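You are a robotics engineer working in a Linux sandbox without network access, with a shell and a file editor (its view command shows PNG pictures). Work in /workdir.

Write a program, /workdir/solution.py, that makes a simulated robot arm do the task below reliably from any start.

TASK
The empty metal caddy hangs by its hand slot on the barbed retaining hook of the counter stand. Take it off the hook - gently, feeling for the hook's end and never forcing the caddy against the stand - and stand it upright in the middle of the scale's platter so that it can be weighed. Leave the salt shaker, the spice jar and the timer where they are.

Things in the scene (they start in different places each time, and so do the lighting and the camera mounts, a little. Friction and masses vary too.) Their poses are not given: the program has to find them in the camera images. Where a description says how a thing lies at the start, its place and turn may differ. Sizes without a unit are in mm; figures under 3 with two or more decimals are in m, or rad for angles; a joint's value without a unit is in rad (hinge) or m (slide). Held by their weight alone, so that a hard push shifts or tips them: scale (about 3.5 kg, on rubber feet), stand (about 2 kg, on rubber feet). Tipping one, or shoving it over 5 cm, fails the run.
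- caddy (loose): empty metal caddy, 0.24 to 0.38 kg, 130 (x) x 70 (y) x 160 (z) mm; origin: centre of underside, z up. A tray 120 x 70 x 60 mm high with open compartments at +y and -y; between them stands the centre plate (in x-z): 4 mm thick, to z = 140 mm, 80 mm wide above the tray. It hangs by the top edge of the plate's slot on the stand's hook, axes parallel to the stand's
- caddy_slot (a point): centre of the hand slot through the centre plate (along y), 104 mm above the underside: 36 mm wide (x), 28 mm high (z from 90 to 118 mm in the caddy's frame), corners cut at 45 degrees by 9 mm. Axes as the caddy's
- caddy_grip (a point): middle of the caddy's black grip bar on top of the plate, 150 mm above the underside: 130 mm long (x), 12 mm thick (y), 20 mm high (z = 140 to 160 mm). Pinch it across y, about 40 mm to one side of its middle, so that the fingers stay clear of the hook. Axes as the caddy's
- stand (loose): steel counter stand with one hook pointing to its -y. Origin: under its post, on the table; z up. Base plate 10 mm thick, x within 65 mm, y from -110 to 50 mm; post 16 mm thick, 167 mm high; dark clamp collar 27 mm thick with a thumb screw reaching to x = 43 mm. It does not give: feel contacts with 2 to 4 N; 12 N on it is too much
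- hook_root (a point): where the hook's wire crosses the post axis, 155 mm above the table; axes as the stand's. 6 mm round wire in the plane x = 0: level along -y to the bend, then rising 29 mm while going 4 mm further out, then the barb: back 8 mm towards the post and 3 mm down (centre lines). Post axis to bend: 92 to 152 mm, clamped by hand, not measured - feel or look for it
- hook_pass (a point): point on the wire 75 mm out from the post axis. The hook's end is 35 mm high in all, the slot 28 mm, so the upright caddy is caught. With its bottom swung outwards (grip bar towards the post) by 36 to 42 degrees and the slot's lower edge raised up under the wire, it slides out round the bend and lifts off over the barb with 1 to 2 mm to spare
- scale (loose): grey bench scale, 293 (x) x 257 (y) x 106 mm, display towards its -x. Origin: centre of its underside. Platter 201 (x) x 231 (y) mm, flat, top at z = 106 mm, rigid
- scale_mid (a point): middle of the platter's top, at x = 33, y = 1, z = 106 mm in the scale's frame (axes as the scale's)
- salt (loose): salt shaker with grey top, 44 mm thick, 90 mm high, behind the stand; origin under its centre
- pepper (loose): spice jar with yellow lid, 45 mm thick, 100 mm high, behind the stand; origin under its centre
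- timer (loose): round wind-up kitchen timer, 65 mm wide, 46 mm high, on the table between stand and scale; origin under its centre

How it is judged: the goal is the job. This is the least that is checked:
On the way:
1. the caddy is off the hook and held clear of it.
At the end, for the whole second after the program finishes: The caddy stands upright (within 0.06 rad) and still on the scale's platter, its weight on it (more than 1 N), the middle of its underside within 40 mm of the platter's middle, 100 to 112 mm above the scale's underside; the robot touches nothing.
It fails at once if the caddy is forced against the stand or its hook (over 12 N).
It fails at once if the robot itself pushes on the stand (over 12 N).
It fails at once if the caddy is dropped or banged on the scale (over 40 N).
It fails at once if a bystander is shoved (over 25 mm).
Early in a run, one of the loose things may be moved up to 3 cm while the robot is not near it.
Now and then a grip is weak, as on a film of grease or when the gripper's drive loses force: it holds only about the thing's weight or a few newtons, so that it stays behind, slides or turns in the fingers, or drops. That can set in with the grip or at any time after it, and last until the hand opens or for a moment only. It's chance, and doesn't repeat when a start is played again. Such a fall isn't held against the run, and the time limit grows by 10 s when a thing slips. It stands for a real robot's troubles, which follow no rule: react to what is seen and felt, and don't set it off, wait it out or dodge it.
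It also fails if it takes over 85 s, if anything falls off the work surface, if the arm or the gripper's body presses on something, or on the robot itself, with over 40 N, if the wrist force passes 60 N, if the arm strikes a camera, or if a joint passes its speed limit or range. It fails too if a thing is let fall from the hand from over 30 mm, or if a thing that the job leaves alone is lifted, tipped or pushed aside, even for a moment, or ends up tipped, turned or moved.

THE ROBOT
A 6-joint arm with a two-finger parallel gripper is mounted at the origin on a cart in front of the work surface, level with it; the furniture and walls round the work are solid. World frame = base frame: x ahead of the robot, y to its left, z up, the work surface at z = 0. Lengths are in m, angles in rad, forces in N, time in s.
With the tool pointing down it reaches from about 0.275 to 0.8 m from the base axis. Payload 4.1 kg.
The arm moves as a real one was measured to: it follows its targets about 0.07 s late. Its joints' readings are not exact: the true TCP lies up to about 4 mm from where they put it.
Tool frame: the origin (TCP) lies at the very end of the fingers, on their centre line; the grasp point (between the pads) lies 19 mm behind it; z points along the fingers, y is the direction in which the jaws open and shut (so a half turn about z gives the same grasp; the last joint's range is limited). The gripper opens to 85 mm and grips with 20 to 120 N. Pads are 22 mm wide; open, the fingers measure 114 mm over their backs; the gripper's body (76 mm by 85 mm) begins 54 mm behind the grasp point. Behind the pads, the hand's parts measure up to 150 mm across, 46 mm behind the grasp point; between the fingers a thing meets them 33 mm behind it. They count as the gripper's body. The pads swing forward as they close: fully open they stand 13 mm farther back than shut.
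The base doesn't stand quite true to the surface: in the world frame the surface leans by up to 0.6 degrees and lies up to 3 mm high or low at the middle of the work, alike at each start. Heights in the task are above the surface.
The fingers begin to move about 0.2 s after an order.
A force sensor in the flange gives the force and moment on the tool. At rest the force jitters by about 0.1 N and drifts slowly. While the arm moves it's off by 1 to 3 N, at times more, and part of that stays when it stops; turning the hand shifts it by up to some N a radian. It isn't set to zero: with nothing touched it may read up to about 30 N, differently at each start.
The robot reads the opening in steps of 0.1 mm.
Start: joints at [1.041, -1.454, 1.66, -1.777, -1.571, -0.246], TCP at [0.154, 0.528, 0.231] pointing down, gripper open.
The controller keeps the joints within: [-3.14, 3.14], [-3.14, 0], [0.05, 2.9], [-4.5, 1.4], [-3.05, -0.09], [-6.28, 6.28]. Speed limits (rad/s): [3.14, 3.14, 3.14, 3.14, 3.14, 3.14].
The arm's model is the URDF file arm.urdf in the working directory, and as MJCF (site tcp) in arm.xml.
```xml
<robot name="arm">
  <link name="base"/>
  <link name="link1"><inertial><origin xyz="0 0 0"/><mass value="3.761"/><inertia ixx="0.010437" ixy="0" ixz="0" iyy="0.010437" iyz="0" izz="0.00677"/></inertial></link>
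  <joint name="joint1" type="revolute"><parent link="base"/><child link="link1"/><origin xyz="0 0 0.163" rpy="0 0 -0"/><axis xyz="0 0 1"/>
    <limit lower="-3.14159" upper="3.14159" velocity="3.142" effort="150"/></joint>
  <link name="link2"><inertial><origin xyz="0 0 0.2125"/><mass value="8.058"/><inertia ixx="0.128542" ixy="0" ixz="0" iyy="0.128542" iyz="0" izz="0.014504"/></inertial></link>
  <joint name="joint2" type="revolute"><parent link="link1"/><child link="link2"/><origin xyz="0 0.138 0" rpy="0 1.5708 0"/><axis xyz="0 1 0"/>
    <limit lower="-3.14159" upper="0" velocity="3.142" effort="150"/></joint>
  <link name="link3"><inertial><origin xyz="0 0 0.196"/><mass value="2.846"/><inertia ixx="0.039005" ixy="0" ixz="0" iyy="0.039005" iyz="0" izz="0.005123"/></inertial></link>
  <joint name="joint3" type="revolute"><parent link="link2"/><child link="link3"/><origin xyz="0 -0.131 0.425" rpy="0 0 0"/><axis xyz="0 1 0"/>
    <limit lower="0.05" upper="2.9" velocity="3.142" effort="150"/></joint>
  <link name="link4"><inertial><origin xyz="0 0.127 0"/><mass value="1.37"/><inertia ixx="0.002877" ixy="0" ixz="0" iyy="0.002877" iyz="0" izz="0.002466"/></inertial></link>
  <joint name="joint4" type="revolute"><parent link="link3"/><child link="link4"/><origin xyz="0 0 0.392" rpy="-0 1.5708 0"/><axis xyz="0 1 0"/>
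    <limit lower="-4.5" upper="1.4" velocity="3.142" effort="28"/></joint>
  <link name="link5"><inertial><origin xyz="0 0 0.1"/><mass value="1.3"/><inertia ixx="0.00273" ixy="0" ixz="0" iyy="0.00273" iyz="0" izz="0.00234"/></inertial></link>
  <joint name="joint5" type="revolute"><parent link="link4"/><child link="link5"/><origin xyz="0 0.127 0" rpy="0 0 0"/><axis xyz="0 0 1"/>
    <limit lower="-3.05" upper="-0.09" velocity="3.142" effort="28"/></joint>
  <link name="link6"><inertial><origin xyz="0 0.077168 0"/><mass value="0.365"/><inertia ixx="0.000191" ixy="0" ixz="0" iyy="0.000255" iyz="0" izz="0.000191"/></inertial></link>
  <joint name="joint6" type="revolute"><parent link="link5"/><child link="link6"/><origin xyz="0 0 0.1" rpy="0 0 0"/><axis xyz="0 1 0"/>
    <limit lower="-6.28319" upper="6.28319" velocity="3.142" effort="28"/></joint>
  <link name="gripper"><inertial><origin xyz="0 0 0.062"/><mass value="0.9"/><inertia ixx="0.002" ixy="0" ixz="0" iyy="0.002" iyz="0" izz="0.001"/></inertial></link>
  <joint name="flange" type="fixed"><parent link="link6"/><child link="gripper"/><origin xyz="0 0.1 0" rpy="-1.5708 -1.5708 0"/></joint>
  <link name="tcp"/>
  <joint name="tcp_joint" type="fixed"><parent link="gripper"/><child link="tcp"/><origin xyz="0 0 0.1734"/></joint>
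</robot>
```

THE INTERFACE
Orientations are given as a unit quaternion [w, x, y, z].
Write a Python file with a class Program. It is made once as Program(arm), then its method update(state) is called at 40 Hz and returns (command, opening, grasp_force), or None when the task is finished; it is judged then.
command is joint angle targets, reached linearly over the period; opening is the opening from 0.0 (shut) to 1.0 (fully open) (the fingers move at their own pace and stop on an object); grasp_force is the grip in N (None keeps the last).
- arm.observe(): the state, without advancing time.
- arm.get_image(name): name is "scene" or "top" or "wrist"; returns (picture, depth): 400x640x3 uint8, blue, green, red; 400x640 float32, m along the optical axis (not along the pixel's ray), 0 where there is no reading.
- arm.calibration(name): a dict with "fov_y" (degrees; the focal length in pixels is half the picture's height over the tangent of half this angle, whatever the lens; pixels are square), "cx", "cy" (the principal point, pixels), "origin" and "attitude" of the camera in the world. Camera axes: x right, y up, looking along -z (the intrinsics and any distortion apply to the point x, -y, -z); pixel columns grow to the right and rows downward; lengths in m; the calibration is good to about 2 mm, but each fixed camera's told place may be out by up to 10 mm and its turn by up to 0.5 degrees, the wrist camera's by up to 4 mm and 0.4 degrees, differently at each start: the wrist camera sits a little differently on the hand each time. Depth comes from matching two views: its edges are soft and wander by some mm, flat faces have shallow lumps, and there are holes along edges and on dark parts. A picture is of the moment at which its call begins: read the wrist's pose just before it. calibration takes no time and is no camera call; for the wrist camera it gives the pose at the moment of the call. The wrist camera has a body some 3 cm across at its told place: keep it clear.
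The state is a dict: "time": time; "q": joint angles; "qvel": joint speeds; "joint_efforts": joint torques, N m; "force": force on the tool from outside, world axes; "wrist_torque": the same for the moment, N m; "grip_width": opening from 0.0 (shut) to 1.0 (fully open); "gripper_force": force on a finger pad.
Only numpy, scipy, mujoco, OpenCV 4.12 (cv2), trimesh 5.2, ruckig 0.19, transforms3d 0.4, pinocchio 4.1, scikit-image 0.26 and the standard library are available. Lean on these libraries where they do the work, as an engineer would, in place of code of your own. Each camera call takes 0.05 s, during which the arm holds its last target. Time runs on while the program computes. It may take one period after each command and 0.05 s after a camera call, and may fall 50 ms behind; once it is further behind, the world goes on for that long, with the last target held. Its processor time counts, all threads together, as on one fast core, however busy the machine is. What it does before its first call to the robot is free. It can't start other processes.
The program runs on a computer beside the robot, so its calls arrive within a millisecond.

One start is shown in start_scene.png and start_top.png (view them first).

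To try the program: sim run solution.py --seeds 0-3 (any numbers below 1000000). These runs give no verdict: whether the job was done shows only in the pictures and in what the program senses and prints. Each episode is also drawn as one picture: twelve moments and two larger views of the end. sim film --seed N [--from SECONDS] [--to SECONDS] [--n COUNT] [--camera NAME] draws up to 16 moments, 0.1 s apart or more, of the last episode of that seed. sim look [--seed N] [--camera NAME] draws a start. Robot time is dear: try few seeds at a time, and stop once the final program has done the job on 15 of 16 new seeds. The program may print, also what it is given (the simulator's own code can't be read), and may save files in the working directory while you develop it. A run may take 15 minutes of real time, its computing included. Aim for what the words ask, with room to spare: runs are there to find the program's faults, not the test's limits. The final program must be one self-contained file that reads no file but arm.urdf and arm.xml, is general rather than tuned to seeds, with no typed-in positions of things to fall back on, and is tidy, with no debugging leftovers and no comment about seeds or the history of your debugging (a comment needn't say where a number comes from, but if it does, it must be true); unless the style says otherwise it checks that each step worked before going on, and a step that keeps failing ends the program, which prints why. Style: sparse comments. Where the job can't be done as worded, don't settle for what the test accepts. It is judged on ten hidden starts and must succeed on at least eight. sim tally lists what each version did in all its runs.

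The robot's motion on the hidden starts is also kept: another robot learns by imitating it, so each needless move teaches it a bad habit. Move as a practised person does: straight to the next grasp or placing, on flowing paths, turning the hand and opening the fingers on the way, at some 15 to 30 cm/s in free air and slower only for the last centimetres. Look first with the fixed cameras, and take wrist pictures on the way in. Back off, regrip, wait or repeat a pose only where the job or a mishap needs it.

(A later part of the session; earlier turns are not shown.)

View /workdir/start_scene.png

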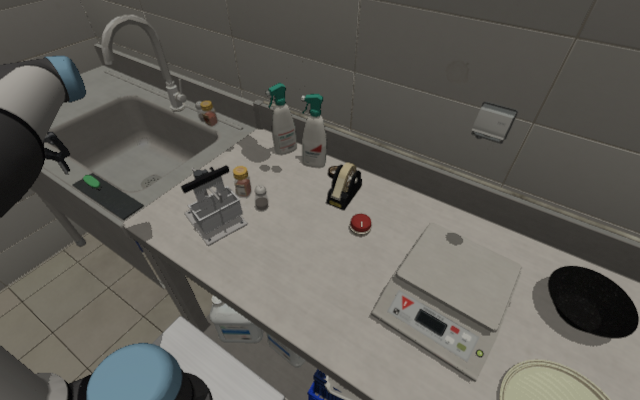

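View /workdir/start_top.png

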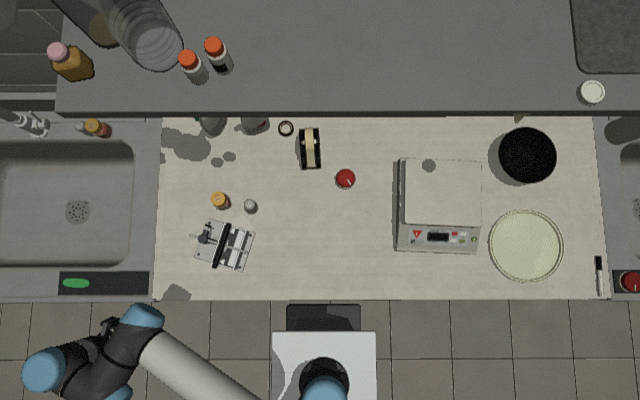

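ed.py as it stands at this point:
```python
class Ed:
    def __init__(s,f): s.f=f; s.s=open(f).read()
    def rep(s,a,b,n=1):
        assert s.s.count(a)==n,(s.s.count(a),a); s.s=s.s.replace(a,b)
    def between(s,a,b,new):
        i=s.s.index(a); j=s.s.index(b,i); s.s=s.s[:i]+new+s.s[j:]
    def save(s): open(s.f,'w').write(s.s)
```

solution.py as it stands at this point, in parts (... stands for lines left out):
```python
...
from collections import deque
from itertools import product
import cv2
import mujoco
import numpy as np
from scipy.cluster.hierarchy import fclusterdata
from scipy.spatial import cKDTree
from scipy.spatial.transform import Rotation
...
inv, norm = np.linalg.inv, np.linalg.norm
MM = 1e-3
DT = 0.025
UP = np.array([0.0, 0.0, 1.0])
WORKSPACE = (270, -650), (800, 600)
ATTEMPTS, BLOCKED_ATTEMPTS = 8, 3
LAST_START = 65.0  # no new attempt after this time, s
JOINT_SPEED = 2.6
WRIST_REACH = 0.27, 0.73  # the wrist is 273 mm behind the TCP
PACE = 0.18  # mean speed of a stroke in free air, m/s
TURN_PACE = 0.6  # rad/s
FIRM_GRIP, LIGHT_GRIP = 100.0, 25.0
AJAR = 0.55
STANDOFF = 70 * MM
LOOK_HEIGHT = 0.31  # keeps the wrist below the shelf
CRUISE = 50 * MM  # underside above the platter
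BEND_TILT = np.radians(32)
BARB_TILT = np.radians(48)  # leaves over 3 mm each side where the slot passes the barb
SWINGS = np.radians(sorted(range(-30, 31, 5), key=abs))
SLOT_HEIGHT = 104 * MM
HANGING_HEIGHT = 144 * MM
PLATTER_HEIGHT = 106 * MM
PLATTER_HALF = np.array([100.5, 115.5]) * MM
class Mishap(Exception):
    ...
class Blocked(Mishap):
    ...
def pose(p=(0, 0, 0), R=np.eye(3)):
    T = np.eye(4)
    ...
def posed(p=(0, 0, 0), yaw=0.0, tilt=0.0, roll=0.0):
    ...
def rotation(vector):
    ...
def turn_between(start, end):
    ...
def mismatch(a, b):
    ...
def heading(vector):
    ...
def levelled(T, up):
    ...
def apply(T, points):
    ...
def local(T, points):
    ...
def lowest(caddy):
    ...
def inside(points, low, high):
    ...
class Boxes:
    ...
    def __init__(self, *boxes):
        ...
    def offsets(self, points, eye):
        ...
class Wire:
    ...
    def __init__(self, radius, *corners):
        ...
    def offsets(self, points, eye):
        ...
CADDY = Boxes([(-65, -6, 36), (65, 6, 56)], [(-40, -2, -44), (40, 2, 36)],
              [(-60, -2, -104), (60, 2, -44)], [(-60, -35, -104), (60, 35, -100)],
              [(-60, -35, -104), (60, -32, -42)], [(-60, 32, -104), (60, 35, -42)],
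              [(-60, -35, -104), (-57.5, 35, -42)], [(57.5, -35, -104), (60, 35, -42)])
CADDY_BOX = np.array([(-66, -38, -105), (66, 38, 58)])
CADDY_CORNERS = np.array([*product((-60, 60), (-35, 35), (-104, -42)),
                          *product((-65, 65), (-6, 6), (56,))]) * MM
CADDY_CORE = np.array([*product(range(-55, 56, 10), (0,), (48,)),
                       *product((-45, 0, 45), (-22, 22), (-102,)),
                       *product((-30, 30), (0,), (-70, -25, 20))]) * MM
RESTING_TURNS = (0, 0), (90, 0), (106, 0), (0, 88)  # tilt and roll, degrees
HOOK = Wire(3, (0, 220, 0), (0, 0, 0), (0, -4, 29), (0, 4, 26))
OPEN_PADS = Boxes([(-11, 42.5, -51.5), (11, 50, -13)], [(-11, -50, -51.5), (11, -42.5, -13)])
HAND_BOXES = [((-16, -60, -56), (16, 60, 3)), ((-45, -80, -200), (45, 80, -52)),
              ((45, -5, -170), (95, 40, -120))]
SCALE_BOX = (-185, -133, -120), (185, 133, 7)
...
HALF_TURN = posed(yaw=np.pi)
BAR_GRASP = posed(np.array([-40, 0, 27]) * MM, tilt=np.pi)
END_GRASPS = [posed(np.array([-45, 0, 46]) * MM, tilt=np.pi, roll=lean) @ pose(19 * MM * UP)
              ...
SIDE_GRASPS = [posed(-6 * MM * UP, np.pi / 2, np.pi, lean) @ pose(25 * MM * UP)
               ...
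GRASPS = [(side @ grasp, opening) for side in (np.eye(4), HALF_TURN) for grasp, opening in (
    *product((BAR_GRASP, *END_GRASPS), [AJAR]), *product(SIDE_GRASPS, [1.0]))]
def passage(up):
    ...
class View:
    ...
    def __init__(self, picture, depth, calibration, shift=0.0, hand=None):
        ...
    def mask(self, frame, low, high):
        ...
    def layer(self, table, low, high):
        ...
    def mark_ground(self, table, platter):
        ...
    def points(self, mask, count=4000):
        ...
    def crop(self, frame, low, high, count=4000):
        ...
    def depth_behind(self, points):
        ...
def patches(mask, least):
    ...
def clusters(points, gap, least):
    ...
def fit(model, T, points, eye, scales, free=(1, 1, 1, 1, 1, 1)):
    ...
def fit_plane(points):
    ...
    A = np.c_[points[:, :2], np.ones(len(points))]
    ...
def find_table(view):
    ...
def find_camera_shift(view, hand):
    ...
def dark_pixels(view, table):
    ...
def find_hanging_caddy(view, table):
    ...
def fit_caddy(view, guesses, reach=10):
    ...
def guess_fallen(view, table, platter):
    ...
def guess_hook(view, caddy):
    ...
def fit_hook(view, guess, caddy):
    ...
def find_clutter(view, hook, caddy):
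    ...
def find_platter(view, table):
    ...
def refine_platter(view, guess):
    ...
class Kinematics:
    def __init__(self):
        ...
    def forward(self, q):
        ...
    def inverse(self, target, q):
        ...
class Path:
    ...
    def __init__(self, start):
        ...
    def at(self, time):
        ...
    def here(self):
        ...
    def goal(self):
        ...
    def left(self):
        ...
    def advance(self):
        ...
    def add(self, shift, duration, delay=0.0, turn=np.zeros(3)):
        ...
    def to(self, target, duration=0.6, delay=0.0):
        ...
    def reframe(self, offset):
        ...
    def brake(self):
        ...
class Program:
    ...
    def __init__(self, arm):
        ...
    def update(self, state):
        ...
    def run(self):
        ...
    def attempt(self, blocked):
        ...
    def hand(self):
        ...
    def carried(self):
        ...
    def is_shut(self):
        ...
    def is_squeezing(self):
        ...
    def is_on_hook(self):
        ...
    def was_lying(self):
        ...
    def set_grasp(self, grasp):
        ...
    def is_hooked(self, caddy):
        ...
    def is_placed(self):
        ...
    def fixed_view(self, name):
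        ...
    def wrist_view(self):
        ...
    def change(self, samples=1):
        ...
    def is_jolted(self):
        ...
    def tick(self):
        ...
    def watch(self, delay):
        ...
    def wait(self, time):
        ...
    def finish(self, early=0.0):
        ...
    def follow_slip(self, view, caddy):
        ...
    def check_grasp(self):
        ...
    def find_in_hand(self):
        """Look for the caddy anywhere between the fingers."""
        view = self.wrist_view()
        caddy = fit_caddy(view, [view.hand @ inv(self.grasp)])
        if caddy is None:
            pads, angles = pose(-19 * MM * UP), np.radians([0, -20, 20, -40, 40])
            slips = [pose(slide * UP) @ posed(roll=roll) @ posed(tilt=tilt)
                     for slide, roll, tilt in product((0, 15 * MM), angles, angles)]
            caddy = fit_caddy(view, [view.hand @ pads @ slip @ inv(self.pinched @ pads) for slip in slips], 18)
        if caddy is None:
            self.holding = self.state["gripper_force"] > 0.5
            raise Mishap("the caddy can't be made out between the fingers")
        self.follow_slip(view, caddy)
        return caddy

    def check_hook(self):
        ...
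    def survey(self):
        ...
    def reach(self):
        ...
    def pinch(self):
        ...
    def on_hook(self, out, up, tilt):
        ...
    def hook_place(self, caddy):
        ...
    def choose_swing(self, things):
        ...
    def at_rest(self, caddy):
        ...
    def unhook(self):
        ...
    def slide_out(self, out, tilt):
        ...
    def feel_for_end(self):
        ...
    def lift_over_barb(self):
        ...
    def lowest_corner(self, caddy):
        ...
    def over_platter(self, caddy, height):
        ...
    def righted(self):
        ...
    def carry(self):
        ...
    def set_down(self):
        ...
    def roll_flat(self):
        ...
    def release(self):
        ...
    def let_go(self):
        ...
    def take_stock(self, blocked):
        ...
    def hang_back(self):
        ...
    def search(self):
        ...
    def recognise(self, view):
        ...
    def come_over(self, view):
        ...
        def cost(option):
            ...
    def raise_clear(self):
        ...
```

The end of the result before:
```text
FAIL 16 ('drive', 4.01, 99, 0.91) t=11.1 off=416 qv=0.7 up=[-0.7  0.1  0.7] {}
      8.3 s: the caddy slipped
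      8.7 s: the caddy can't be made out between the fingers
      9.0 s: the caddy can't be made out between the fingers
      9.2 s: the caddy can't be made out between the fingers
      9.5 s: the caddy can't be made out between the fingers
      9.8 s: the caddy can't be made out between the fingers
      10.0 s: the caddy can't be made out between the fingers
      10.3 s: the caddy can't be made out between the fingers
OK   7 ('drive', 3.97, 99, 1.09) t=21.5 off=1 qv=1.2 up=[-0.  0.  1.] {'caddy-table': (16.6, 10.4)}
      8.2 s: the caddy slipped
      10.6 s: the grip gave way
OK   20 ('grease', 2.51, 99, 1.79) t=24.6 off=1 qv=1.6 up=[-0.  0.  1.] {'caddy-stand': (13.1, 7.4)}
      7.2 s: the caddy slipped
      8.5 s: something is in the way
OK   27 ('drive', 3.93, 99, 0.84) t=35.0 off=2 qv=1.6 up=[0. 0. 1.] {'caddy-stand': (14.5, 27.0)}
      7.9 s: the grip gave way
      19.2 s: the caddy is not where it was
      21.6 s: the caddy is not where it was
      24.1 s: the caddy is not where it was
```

```bash
cd /workdir && mk(){ (cat solution.py devtail.py weak.py; echo "CASE=('$1',$2)") > devW.py; sim run devW.py --seeds $3 | cut -c1-250; }
mk drive 5.3 13; mk drive 1.4 14; mk grease 3.2 15; sim run solution.py --seeds 49
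```

```text
seed 13: ran (20.79 s, 0.24 s of it while the program computed)
  peaks (forces smoothed over 0.04 s; joint_speed as a share of its limit): {'wrist_N': 6.66, 'joint_speed': 0.32}
  printed:
    9.4 s: the caddy slipped
    9.9 s: the caddy can't be made out between the fingers
    The caddy stands on the platter.
    /workdir/data/r4348_4171.pkl checks None swing 0.0 end [ -0.41  -0.38 103.81 177.63  -0.67  -0.21] hooks [ 0.36  0.01  0.23  0.76  0.01  0.53  0.    1.21  0.    0.   -0.    0.  ] shift [ 0.76 -2.98  1.47] cpu [ 37.21  41.79  42.63  45.98  49.44  
seed 13 drawn, picture: /workdir/pics/film_49_13.png
1 run
seed 14: ran (21.94 s, 0.17 s of it while the program computed)
  peaks (forces smoothed over 0.04 s; joint_speed as a share of its limit): {'wrist_N': 3.4, 'joint_speed': 0.36}
  printed:
    5.2 s: the grip gave way
    The caddy stands on the platter.
    /workdir/data/r4370_9604.pkl checks None swing 0.0 end [   0.05   -0.4   105.01 -173.17   -0.33   -0.01] hooks [-0.3   0.39 -0.44  0.09  0.32 -0.14  0.08  0.18  0.    0.    0.28  0.    0.   -0.    0.  ] shift [ 2.72 -1.77  0.28] cpu [ 39.14  42.0
seed 14 drawn, picture: /workdir/pics/film_50_14.png
1 run
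seed 15: ran (13.0 s)
  peaks (forces smoothed over 0.04 s; joint_speed as a share of its limit): {'wrist_N': 6.13, 'joint_speed': 0.38}
  printed:
    9.3 s: the caddy slipped
    9.8 s: the caddy can't be made out between the fingers
    10.1 s: the caddy can't be made out between the fingers
    10.3 s: the caddy can't be made out between the fingers
    10.6 s: the caddy can't be made out between the fingers
    10.9 s: the caddy can't be made out between the fingers
    11.2 s: the caddy can't be made out between the fingers
    11.4 s: the caddy can't be made out between the fingers
    Giving up: the caddy can't be made out between the fingers.
    /workdir/data/r4392_3073.pkl checks None swing 0.0 end [ 100.36 -663.4    39.28  164.27   -0.64   -0.46] hooks [-0.12  0.8   0.09  0.79  0.11  0.05  0.    0.38  0.    0.    0.    0.  ] shift [-0.06  2.67  2.78] cpu [109.7  126.38 128.51 130.82 14
seed 15 drawn, picture: /workdir/pics/film_51_15.png
1 run
seed 49: ran (9.6 s)
  peaks (forces smoothed over 0.04 s; joint_speed as a share of its limit): {'wrist_N': 1.57, 'joint_speed': 0.26}
  printed:
    3.2 s: there is no room to swing the caddy out
    5.6 s: there is no room to swing the caddy out
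    8.0 s: there is no room to swing the caddy out
    Giving up: there is no room to swing the caddy out.
seed 49 drawn, picture: /workdir/pics/film_52_49.png
1 run
```

View /workdir/pics/film_51_15.png

View /workdir/pics/film_49_13.png

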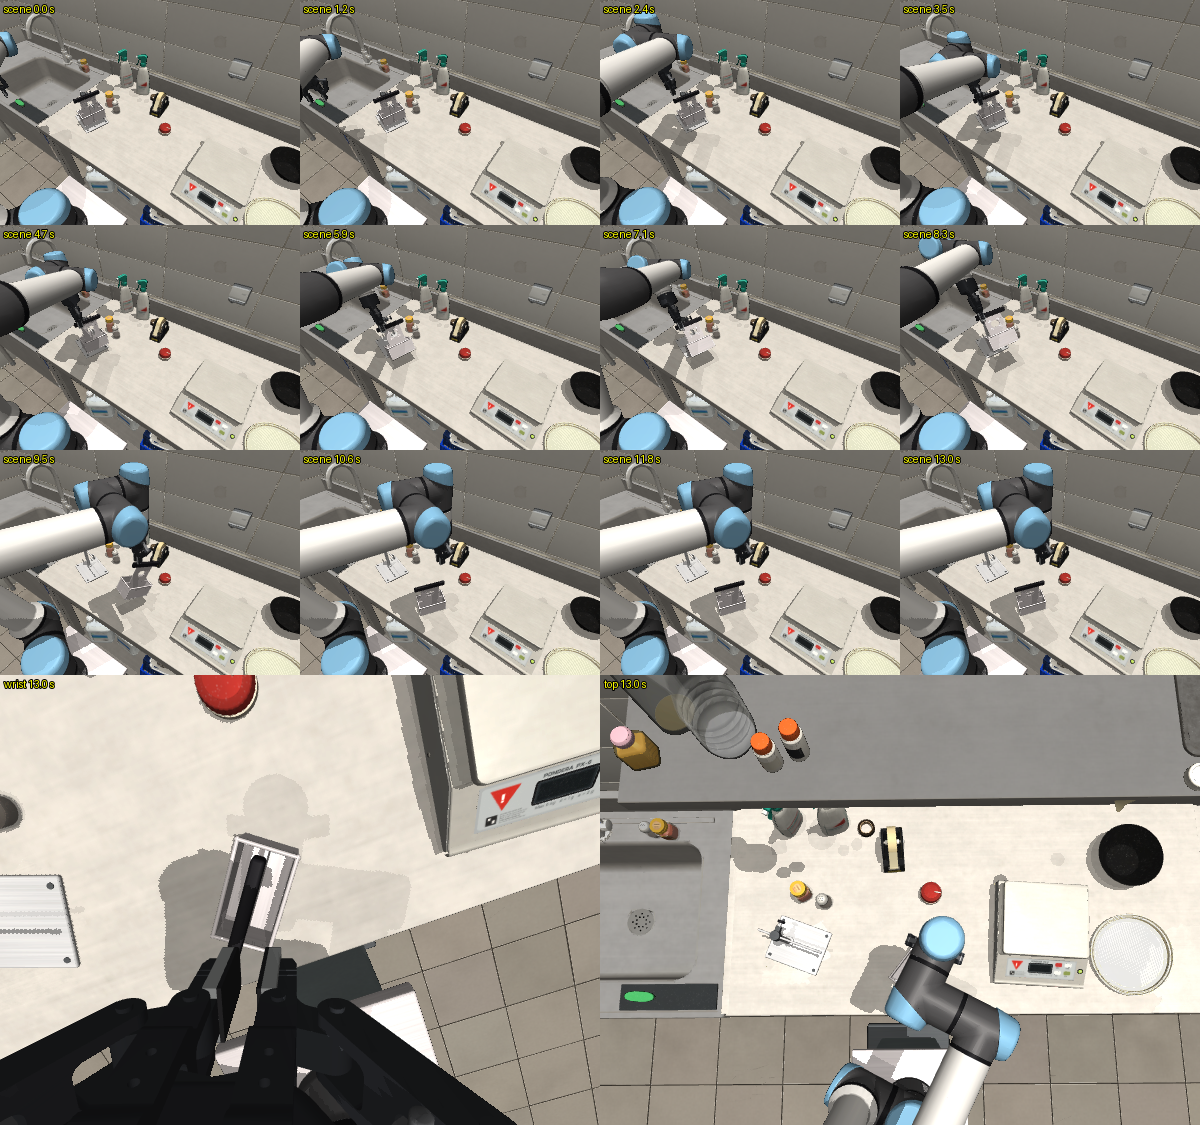

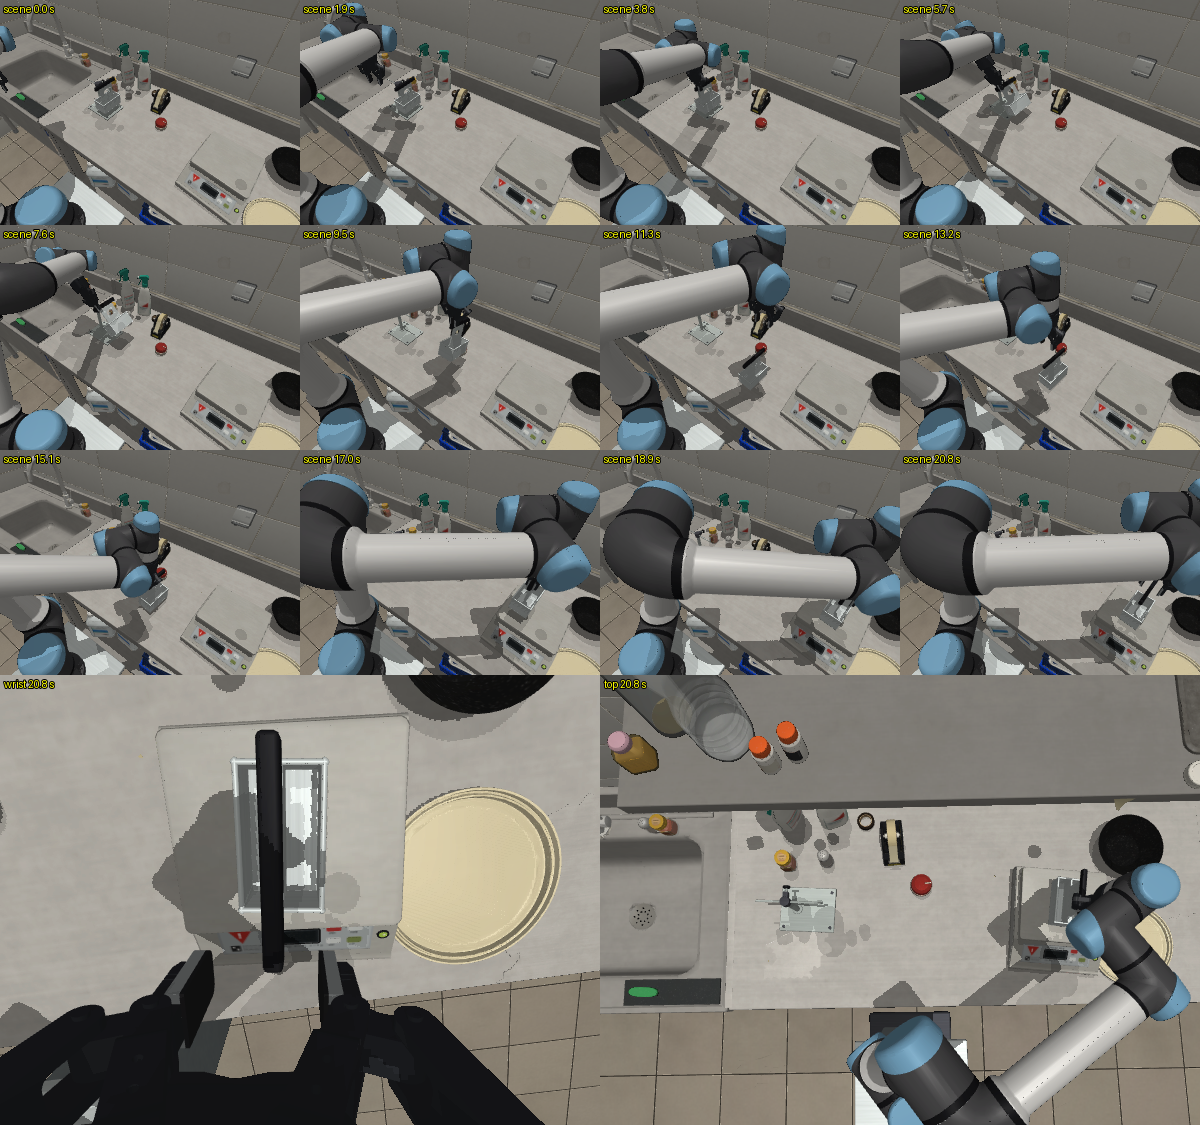

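```bash
cd /workdir && python3 - <<'E'
import ast,re,collections
src=open('solution.py').read(); t=ast.parse(src)
names=collections.Counter(re.findall(r'[A-Za-z_]\w*',src))
for n in ast.walk(t):
    if isinstance(n,(ast.FunctionDef,ast.ClassDef)) and names[n.name]<2: print('unused',n.name)
    if isinstance(n,ast.Name) and isinstance(n.ctx,ast.Store) and names[n.id]<2: print('unused',n.id)
    if isinstance(n,ast.Attribute) and isinstance(n.ctx,ast.Store) and names[n.attr]<2: print('unused',n.attr)
    if isinstance(n,ast.FunctionDef):
        body=ast.get_source_segment(src,n)
        for a in n.args.args:
            if a.arg!='self' and len(re.findall(r'\b%s\b'%a.arg,body))<2: print('unused arg',n.name,a.arg)
print([(i+1,len(l)) for i,l in enumerate(src.split('\n')) if len(l)>110])
E
grep -n '#' solution.py; sed -n '/def pinch/,/# -- onto the scale/p' solution.py
```

```text
unused Program
unused arg offsets eye
unused update
[(666, 111)]
23:LAST_START = 65.0  # no new attempt after this time, s
25:WRIST_REACH = 0.27, 0.73  # the wrist is 273 mm behind the TCP
26:PACE = 0.18  # mean speed of a stroke in free air, m/s
27:TURN_PACE = 0.6  # rad/s
31:LOOK_HEIGHT = 0.31  # keeps the wrist below the shelf
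32:CRUISE = 50 * MM  # underside above the platter
34:BARB_TILT = np.radians(48)  # leaves over 3 mm each side where the slot passes the barb
50:# ---------------------------------------------------------------- geometry
137:# The caddy's frame has its origin in the middle of the slot, the hook's at the bend.
148:RESTING_TURNS = (0, 0), (90, 0), (106, 0), (0, 88)  # tilt and roll, degrees
155:# Grasps are poses of the tool in the caddy's frame. The usual one is on the side away from
156:# the thumb screw, with the camera over the hook. A caddy lying on its end is pinched near
157:# the bar's end; one lying on its side, across the plate's edges with the fingers wide open.
174:# ---------------------------------------------------------------- seeing
390:# ---------------------------------------------------------------- moving
471:# ---------------------------------------------------------------- the job
518:                # If the fingers' drive comes back, it must not snap the caddy against the hook.
548:    # -- sensing and waiting
591:        # The arm halts for the call, which is felt as a jolt.
680:    # -- taking hold
749:    # -- off the hook
786:            # Perched on top of the barb after a slip, it is already past the narrows.
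838:    # -- onto the scale
858:            # The hand will lean far over once the caddy is righted, and must then point outwards.
918:    # -- after a mishap
    def pinch(self):
        down = STANDOFF * (self.caddy @ self.grasp)[:3, 2]
        self.path.to(pose(-down) @ self.caddy)
        self.path.add(down, 1.1)
        self.guard_from = self.path.now
        yield from self.wait(0.4)
        view = self.wrist_view()
        rolls = [0] if self.hook is None else np.radians([0, -14, 14])
        caddy = fit_caddy(view, [self.caddy @ posed(roll=roll) for roll in rolls])
        if caddy is None or mismatch(self.at_rest(caddy), self.caddy) > 7 * MM:
            raise Mishap("the caddy is not where it was")
        self.caddy = self.at_rest(caddy)
        self.path.to(self.caddy, self.path.left)
        yield
        if self.hook is None:
            self.hook = fit_hook(view, guess_hook(view, caddy), caddy)
            if self.hook is None:
                raise Mishap("the hook can't be made out")
        if self.is_hooked(caddy):
            yield
            self.clutter = find_clutter(view, self.hook, caddy)
            self.choose_swing(self.clutter)
        yield from self.wait(self.path.left - 0.32)
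        self.opening, self.force, self.guard_from = 0.0, FIRM_GRIP, np.inf
        yield from self.finish()
        if self.is_hooked(caddy):
            view = self.fixed_view("top")
            platter = find_platter(view, find_table(view))
            if platter is not None:
                self.platter = platter
        end = self.path.now + 1.0
        while not self.is_squeezing and self.path.now < end:
            yield
        if self.is_shut or not self.is_squeezing:
            raise Mishap("the fingers have no firm hold of the bar")
        self.holding, self.resumed = True, False
        self.pinched = self.grasp
        self.find_in_hand()

    # -- off the hook

    def on_hook(self, out, up, tilt):
        """Caddy pose with the slot so far (mm) beyond and above the bend."""
        return self.hook @ posed([0, -out * MM, up * MM], self.swing * min(1, tilt / BEND_TILT), -tilt)

    def hook_place(self, caddy):
        seen = inv(self.hook) @ caddy
        return -seen[1, 3] / MM, seen[2, 3] / MM, -np.arcsin(seen[2, 1])

    def choose_swing(self, things):
        """The least sideways swing that keeps the tilted tray clear of things beyond the hook."""
        sweep = [(-12, 2, 0.7 * BEND_TILT), (5, 2, BEND_TILT), *map(passage, (5, 8, 13, 20, 42))]
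        room = {}
        for self.swing in SWINGS:
            p = np.hstack([local(self.on_hook(*place), things).T for place in sweep])
            gaps = np.maximum(CADDY_CORNERS[0, :, None] - p, p - CADDY_CORNERS[7, :, None]).max(0)
            room[self.swing] = np.partition(np.r_[gaps, np.ones(5)], 4)[4]
            if room[self.swing] > 7 * MM:
                break
        self.swing = max(room, key=room.get)
        if room[self.swing] < -5 * MM:
            raise Blocked("there is no room to swing the caddy out")

    def at_rest(self, caddy):
        """The pose that a caddy swinging on the level wire swings about; any other pose as it is."""
        if self.hook is None or not self.is_hooked(caddy):
            return caddy
        out, up, _ = self.hook_place(caddy)
        return posed(self.on_hook(out, -11, 0)[:3, 3], heading(caddy[:3, 0])) if up < 0 else caddy

    def unhook(self):
        out, up, tilt = self.hook_place(self.path.here)
        if up < 9:
            yield from self.slide_out(out, max(0, tilt))
            yield from self.feel_for_end()
        elif up > 14 and tilt < 0.8 * BARB_TILT:
            # Perched on top of the barb after a slip, it is already past the narrows.
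            self.path.to(self.on_hook(out + 4, up + 9, tilt), 0.8)
            yield from self.finish()
        yield from self.lift_over_barb()

    def slide_out(self, out, tilt):
        ahead = max(0, 1 - tilt / BEND_TILT)
        self.path.to(self.on_hook(min(out, -2.5 - 10 * ahead), 2 + 2 * ahead, tilt), 0.6)
        self.path.to(self.on_hook(-2.5, 2, BEND_TILT), 0.7 + 0.9 * ahead, 0.2)
        self.watch(0.55)
        yield from self.wait(0.45)
        view = self.check_hook()
        self.path.to(self.on_hook(-2.5, 2, BEND_TILT), 0.4)
        yield
        self.choose_swing(np.vstack([self.clutter, find_clutter(view, self.hook, self.carried)]))
        self.path.to(self.on_hook(-2.5, 2, BEND_TILT), self.path.left - 0.2)
        yield from self.finish(0.25)
        self.check_hook()
        self.path.to(self.on_hook(0, 2, BEND_TILT), 0.35)

    def feel_for_end(self):
        """Creep outwards until the slot's top edge touches the rising wire."""
        self.path.creep = -7 * MM * self.hook[:3, 1]
        yield from self.finish(0.1)
        while self.change()[3:] @ self.hook[:3, 0] < 0.18:
            if self.hook_place(self.path.here)[0] > 9.5:
                raise Mishap("the hook's end was not felt where it was seen")
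            self.calm_from = self.path.now + 0.1
            yield from self.tick()
        self.path.brake()
        early = 5.3 - self.hook_place(self.carried)[0]
        if early > 2.5:
            raise Blocked("the caddy touched before the hook's end")
        self.hook = self.hook @ pose([0, early * MM, 0])

    def lift_over_barb(self):
        """Back off the wire, tilt on and rise, all in one movement."""
        _, start, tilt = self.hook_place(self.path.goal)
        self.path.to(self.on_hook(passage(start)[0], start, tilt), 0.6)
        for out, up, duration, delay in (
                (-2, 0, 1.0, 0), (-1.8, 19.5, 1.1, 0.05), (5, 42, 0.9, 0.7), (35, 100, 1.1, 1.05)):
            if start > up:
                out, up, _ = passage(start)
            self.path.to(self.on_hook(out, up, BARB_TILT), duration, delay)
        self.watch(0.6)
        self.check_grasp()
        yield from self.wait(1.35)
        self.check_grasp()
        if self.is_on_hook:
            raise Mishap("the caddy is still on the hook")
        yield from self.wait(0.05)

    # -- onto the scale
```

```bash
cd /workdir && python3 - <<'E'
from ed import Ed
e=Ed('solution.py')
e.rep("WRIST_REACH = 0.27, 0.73  # the wrist is 273 mm behind the TCP","WRIST_REACH = 0.27, 0.73  # from the base axis to the wrist, which is 273 mm behind the TCP")
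e.rep('''            caddy = fit_caddy(view, [view.hand @ pads @ slip @ inv(self.pinched @ pads) for slip in slips], 18)
''','''            guesses = [view.hand @ pads @ slip @ inv(self.pinched @ pads) for slip in slips]
            caddy = fit_caddy(view, guesses, 18)
''')
e.rep('''        self.path.to(self.on_hook(-2.5, 2, BEND_TILT), 0.4)
        yield
''','''        self.path.to(self.on_hook(-2.5, 2, BEND_TILT), 0.4)
        yield
        # Something may have been moved since the last look.
''')
e.save()
E
sim run solution.py --seeds 100-103
```

```text
seed 100: ran (12.92 s)
  peaks (forces smoothed over 0.04 s; joint_speed as a share of its limit): {'wrist_N': 4.76, 'joint_speed': 0.47}
  printed:
    The caddy stands on the platter.
seed 101: ran (13.6 s)
  peaks (forces smoothed over 0.04 s; joint_speed as a share of its limit): {'wrist_N': 4.48, 'joint_speed': 0.38}
  printed:
    The caddy stands on the platter.
seed 102: ran (15.5 s)
  peaks (forces smoothed over 0.04 s; joint_speed as a share of its limit): {'wrist_N': 4.23, 'joint_speed': 0.44}
  printed:
    7.5 s: the grip gave way
    The caddy stands on the platter.
seed 103: ran (13.1 s)
  peaks (forces smoothed over 0.04 s; joint_speed as a share of its limit): {'wrist_N': 3.93, 'joint_speed': 0.43}
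  printed:
    The caddy stands on the platter.
seed 100 drawn, picture: /workdir/pics/film_56_100.png
seed 101 drawn, picture: /workdir/pics/film_56_101.png
seed 102 drawn, picture: /workdir/pics/film_56_102.png
seed 103 drawn, picture: /workdir/pics/film_56_103.png
4 run
```

View /workdir/pics/film_56_102.png

```bash
cd /workdir && sim run solution.py --seeds 104-109
```

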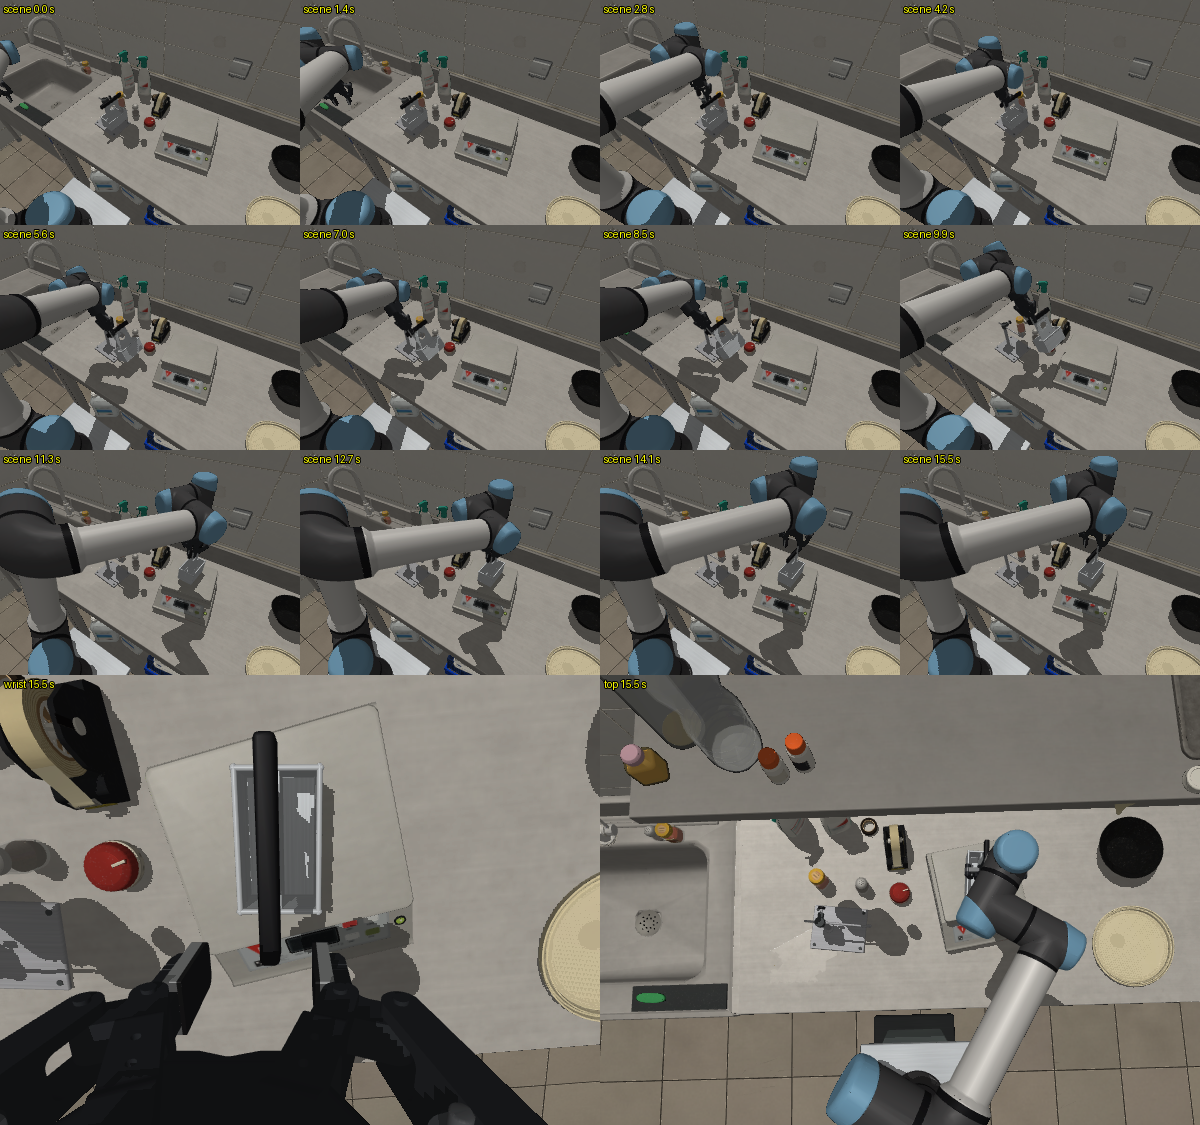

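```text
seed 104: ran (13.67 s)
  peaks (forces smoothed over 0.04 s; joint_speed as a share of its limit): {'wrist_N': 4.0, 'joint_speed': 0.35}
  printed:
    The caddy stands on the platter.
seed 105: ran (13.17 s)
  peaks (forces smoothed over 0.04 s; joint_speed as a share of its limit): {'wrist_N': 4.12, 'joint_speed': 0.41}
  printed:
    The caddy stands on the platter.
seed 106: ran (13.32 s)
  peaks (forces smoothed over 0.04 s; joint_speed as a share of its limit): {'wrist_N': 3.36, 'joint_speed': 0.42}
  printed:
    The caddy stands on the platter.
seed 107: ran (13.25 s)
  peaks (forces smoothed over 0.04 s; joint_speed as a share of its limit): {'wrist_N': 4.52, 'joint_speed': 0.45}
  printed:
    The caddy stands on the platter.
seed 108: ran (14.1 s)
  peaks (forces smoothed over 0.04 s; joint_speed as a share of its limit): {'wrist_N': 4.36, 'joint_speed': 0.4}
  printed:
    4.3 s: the grip gave way
    The caddy stands on the platter.
seed 109: ran (13.85 s)
  peaks (forces smoothed over 0.04 s; joint_speed as a share of its limit): {'wrist_N': 4.47, 'joint_speed': 0.41}
  printed:
    The caddy stands on the platter.
seed 104 drawn, picture: /workdir/pics/film_62_104.png
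seed 105 drawn, picture: /workdir/pics/film_62_105.png
seed 106 drawn, picture: /workdir/pics/film_62_106.png
seed 107 drawn, picture: /workdir/pics/film_62_107.png
seed 108 drawn, picture: /workdir/pics/film_62_108.png
seed 109 drawn, picture: /workdir/pics/film_62_109.png
6 run
```

```bash
cd /workdir && sim run solution.py --seeds 110-115 && python3 - <<'E'
import cv2,glob,numpy as np
ims=[]
for s in range(100,116):
    f=sorted(glob.glob(f'pics/film_*_{s}.png'))[-1]; im=cv2.imread(f)
    a=np.hstack([cv2.resize(im[675:,:600],(400,300)),im[775:1075,730:1180]]); cv2.putText(a,str(s),(5,25),0,.8,(0,0,255),2); ims.append(a)
for k in (0,1): cv2.imwrite(f'pics/end{k}.png',np.vstack([np.hstack(ims[i:i+2]) for i in range(8*k,8*k+8,2)]))
E
sim tally | tail -14
```

View /workdir/pics/end0.png

View /workdir/pics/end1.png

```text
seed 110: ran (21.43 s, 0.08 s of it while the program computed)
  peaks (forces smoothed over 0.04 s; joint_speed as a share of its limit): {'wrist_N': 4.15, 'joint_speed': 0.42}
  printed:
    3.8 s: the caddy slipped
    4.6 s: the caddy slipped
    The caddy stands on the platter.
seed 111: ran (12.82 s)
  peaks (forces smoothed over 0.04 s; joint_speed as a share of its limit): {'wrist_N': 5.06, 'joint_speed': 0.52}
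  printed:
    The caddy stands on the platter.
seed 112: ran (13.82 s)
  peaks (forces smoothed over 0.04 s; joint_speed as a share of its limit): {'wrist_N': 3.37, 'joint_speed': 0.37}
  printed:
    The caddy stands on the platter.
seed 113: ran (13.87 s)
  peaks (forces smoothed over 0.04 s; joint_speed as a share of its limit): {'wrist_N': 3.45, 'joint_speed': 0.39}
  printed:
    3.9 s: the grip gave way
    The caddy stands on the platter.
seed 114: ran (13.25 s)
  peaks (forces smoothed over 0.04 s; joint_speed as a share of its limit): {'wrist_N': 6.73, 'joint_speed': 0.4}
  printed:
    The caddy stands on the platter.
seed 115: ran (13.77 s)
  peaks (forces smoothed over 0.04 s; joint_speed as a share of its limit): {'wrist_N': 3.29, 'joint_speed': 0.38}
  printed:
    The caddy stands on the platter.
seed 110 drawn, picture: /workdir/pics/film_68_110.png
seed 111 drawn, picture: /workdir/pics/film_68_111.png
seed 112 drawn, picture: /workdir/pics/film_68_112.png
seed 113 drawn, picture: /workdir/pics/film_68_113.png
seed 114 drawn, picture: /workdir/pics/film_68_114.png
seed 115 drawn, picture: /workdir/pics/film_68_115.png
6 run
versions 1-7: 25 runs
version 8, devB.py: 1 runs, on seeds 2; peak wrist force 6 N, highest fall 0 mm, largest shift of a thing to be left alone 0 mm
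version 9, devS.py: 6 runs, on seeds 2-4; peak wrist force 4 N, highest fall 0 mm, largest shift of a thing to be left alone 0 mm
version 10, devW.py: 1 runs, on seeds 11; peak wrist force 17 N, highest fall 0 mm, largest shift of a thing to be left alone 0 mm
version 11, devW.py: 1 runs, on seeds 12; peak wrist force 5 N, highest fall 0 mm, largest shift of a thing to be left alone 0 mm
version 12, devW.py: 1 runs, on seeds 13; peak wrist force 7 N, highest fall 32 mm, largest shift of a thing to be left alone 0 mm
version 13, devK.py: 10 runs, on seeds 11,22,27,31,44,49,56,71,73,76; peak wrist force 2 N, highest fall 0 mm, largest shift of a thing to be left alone 0 mm
version 14, dev.py: 3 runs, on seeds 9,11,31; peak wrist force 6 N, highest fall 0 mm, largest shift of a thing to be left alone 0 mm
version 15, devW.py: 1 runs, on seeds 13; peak wrist force 7 N, highest fall 69 mm, largest shift of a thing to be left alone 0 mm
version 16, devW.py: 1 runs, on seeds 14; peak wrist force 3 N, highest fall 0 mm, largest shift of a thing to be left alone 0 mm
version 17, devW.py: 1 runs, on seeds 15; peak wrist force 6 N, highest fall 76 mm, largest shift of a thing to be left alone 0 mm
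version 18, solution.py: 1 runs, on seeds 49; peak wrist force 2 N, highest fall 0 mm, largest shift of a thing to be left alone 0 mm
version 19, solution.py as it stands: 16 runs, on seeds 100-115; peak wrist force 7 N, highest fall 0 mm, largest shift of a thing to be left alone 0 mm
```

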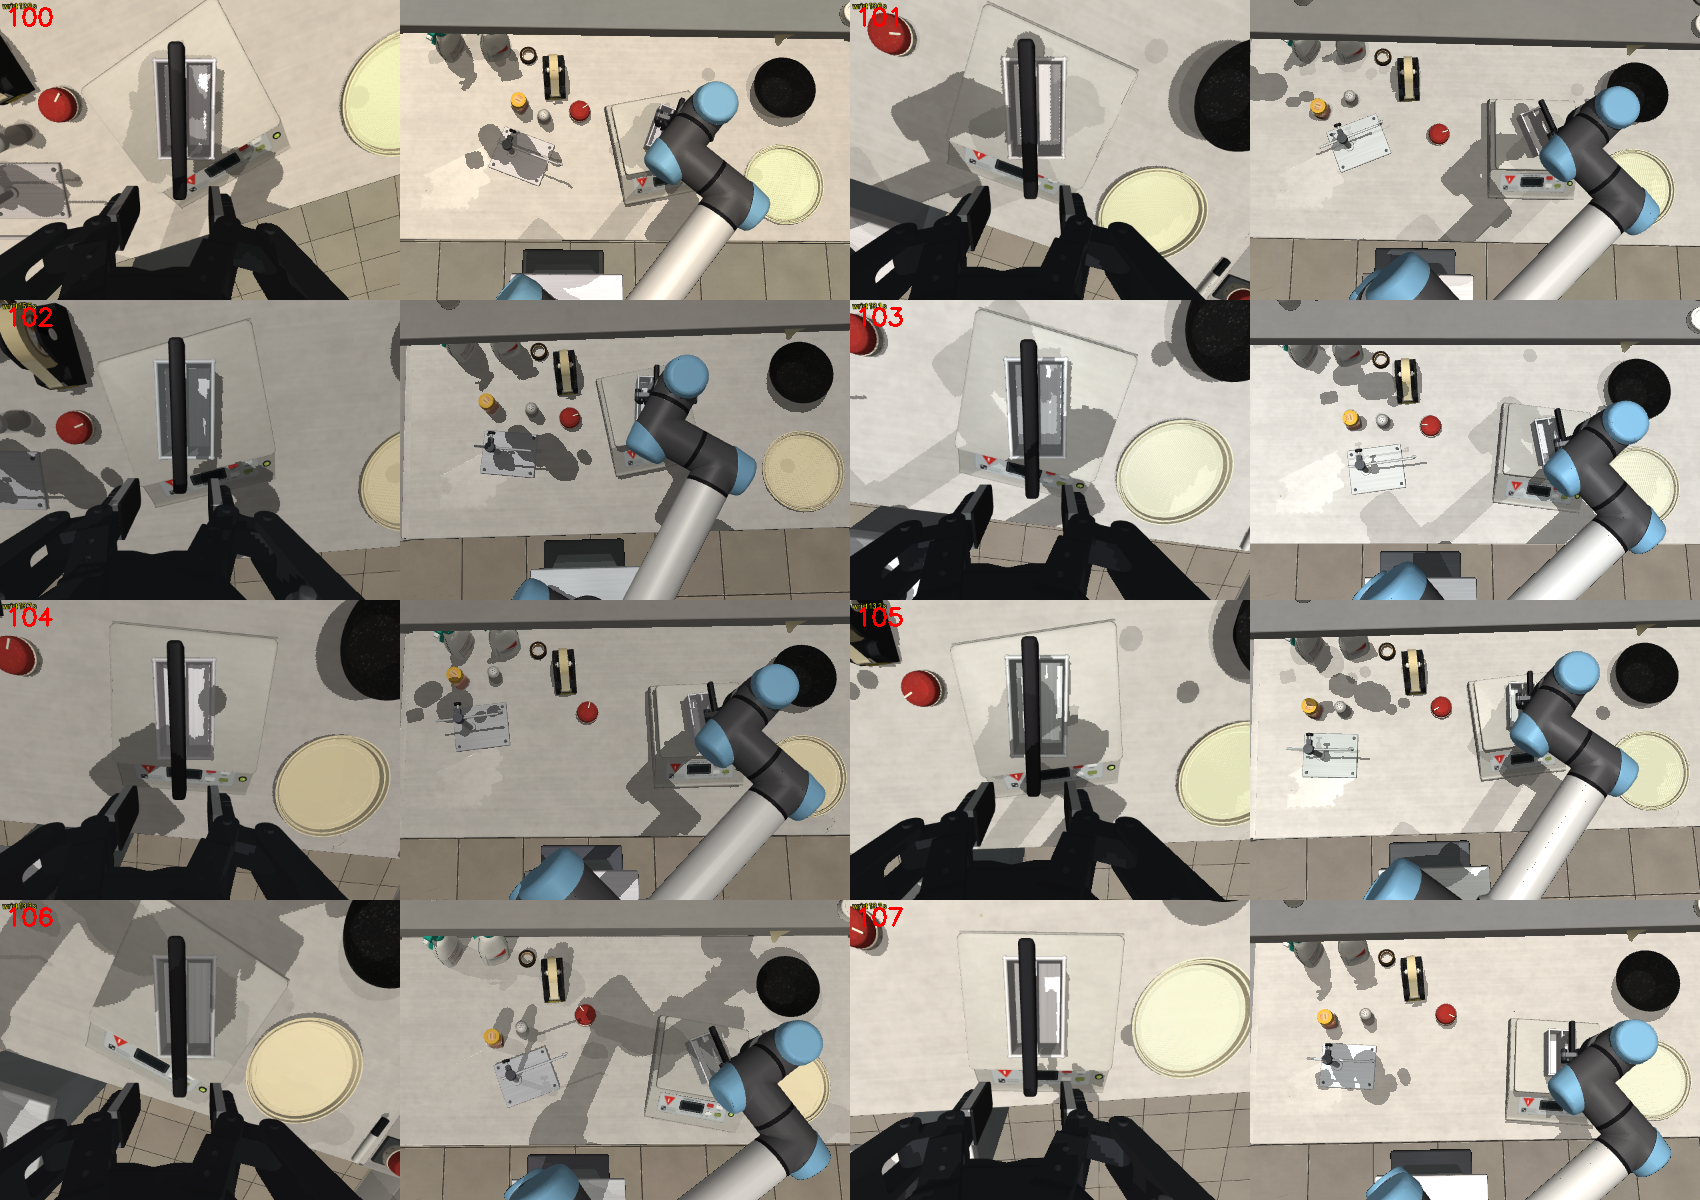

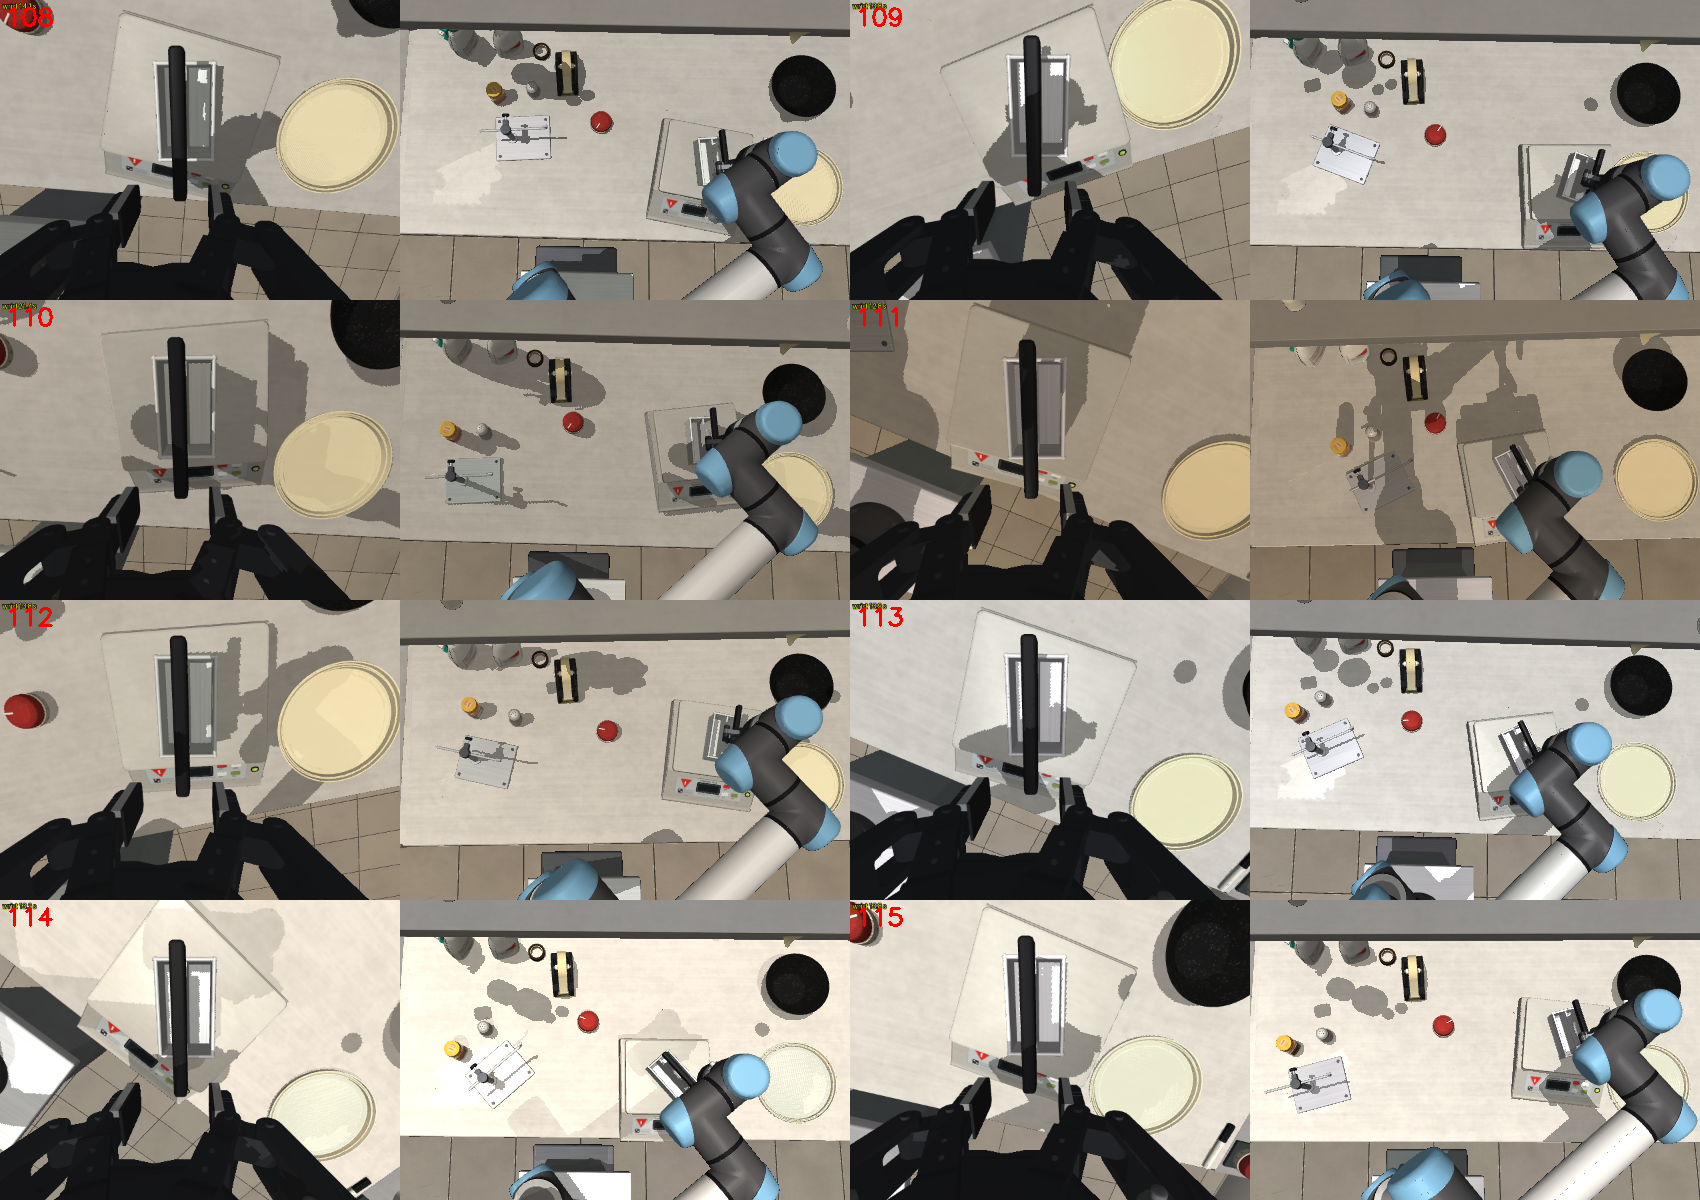

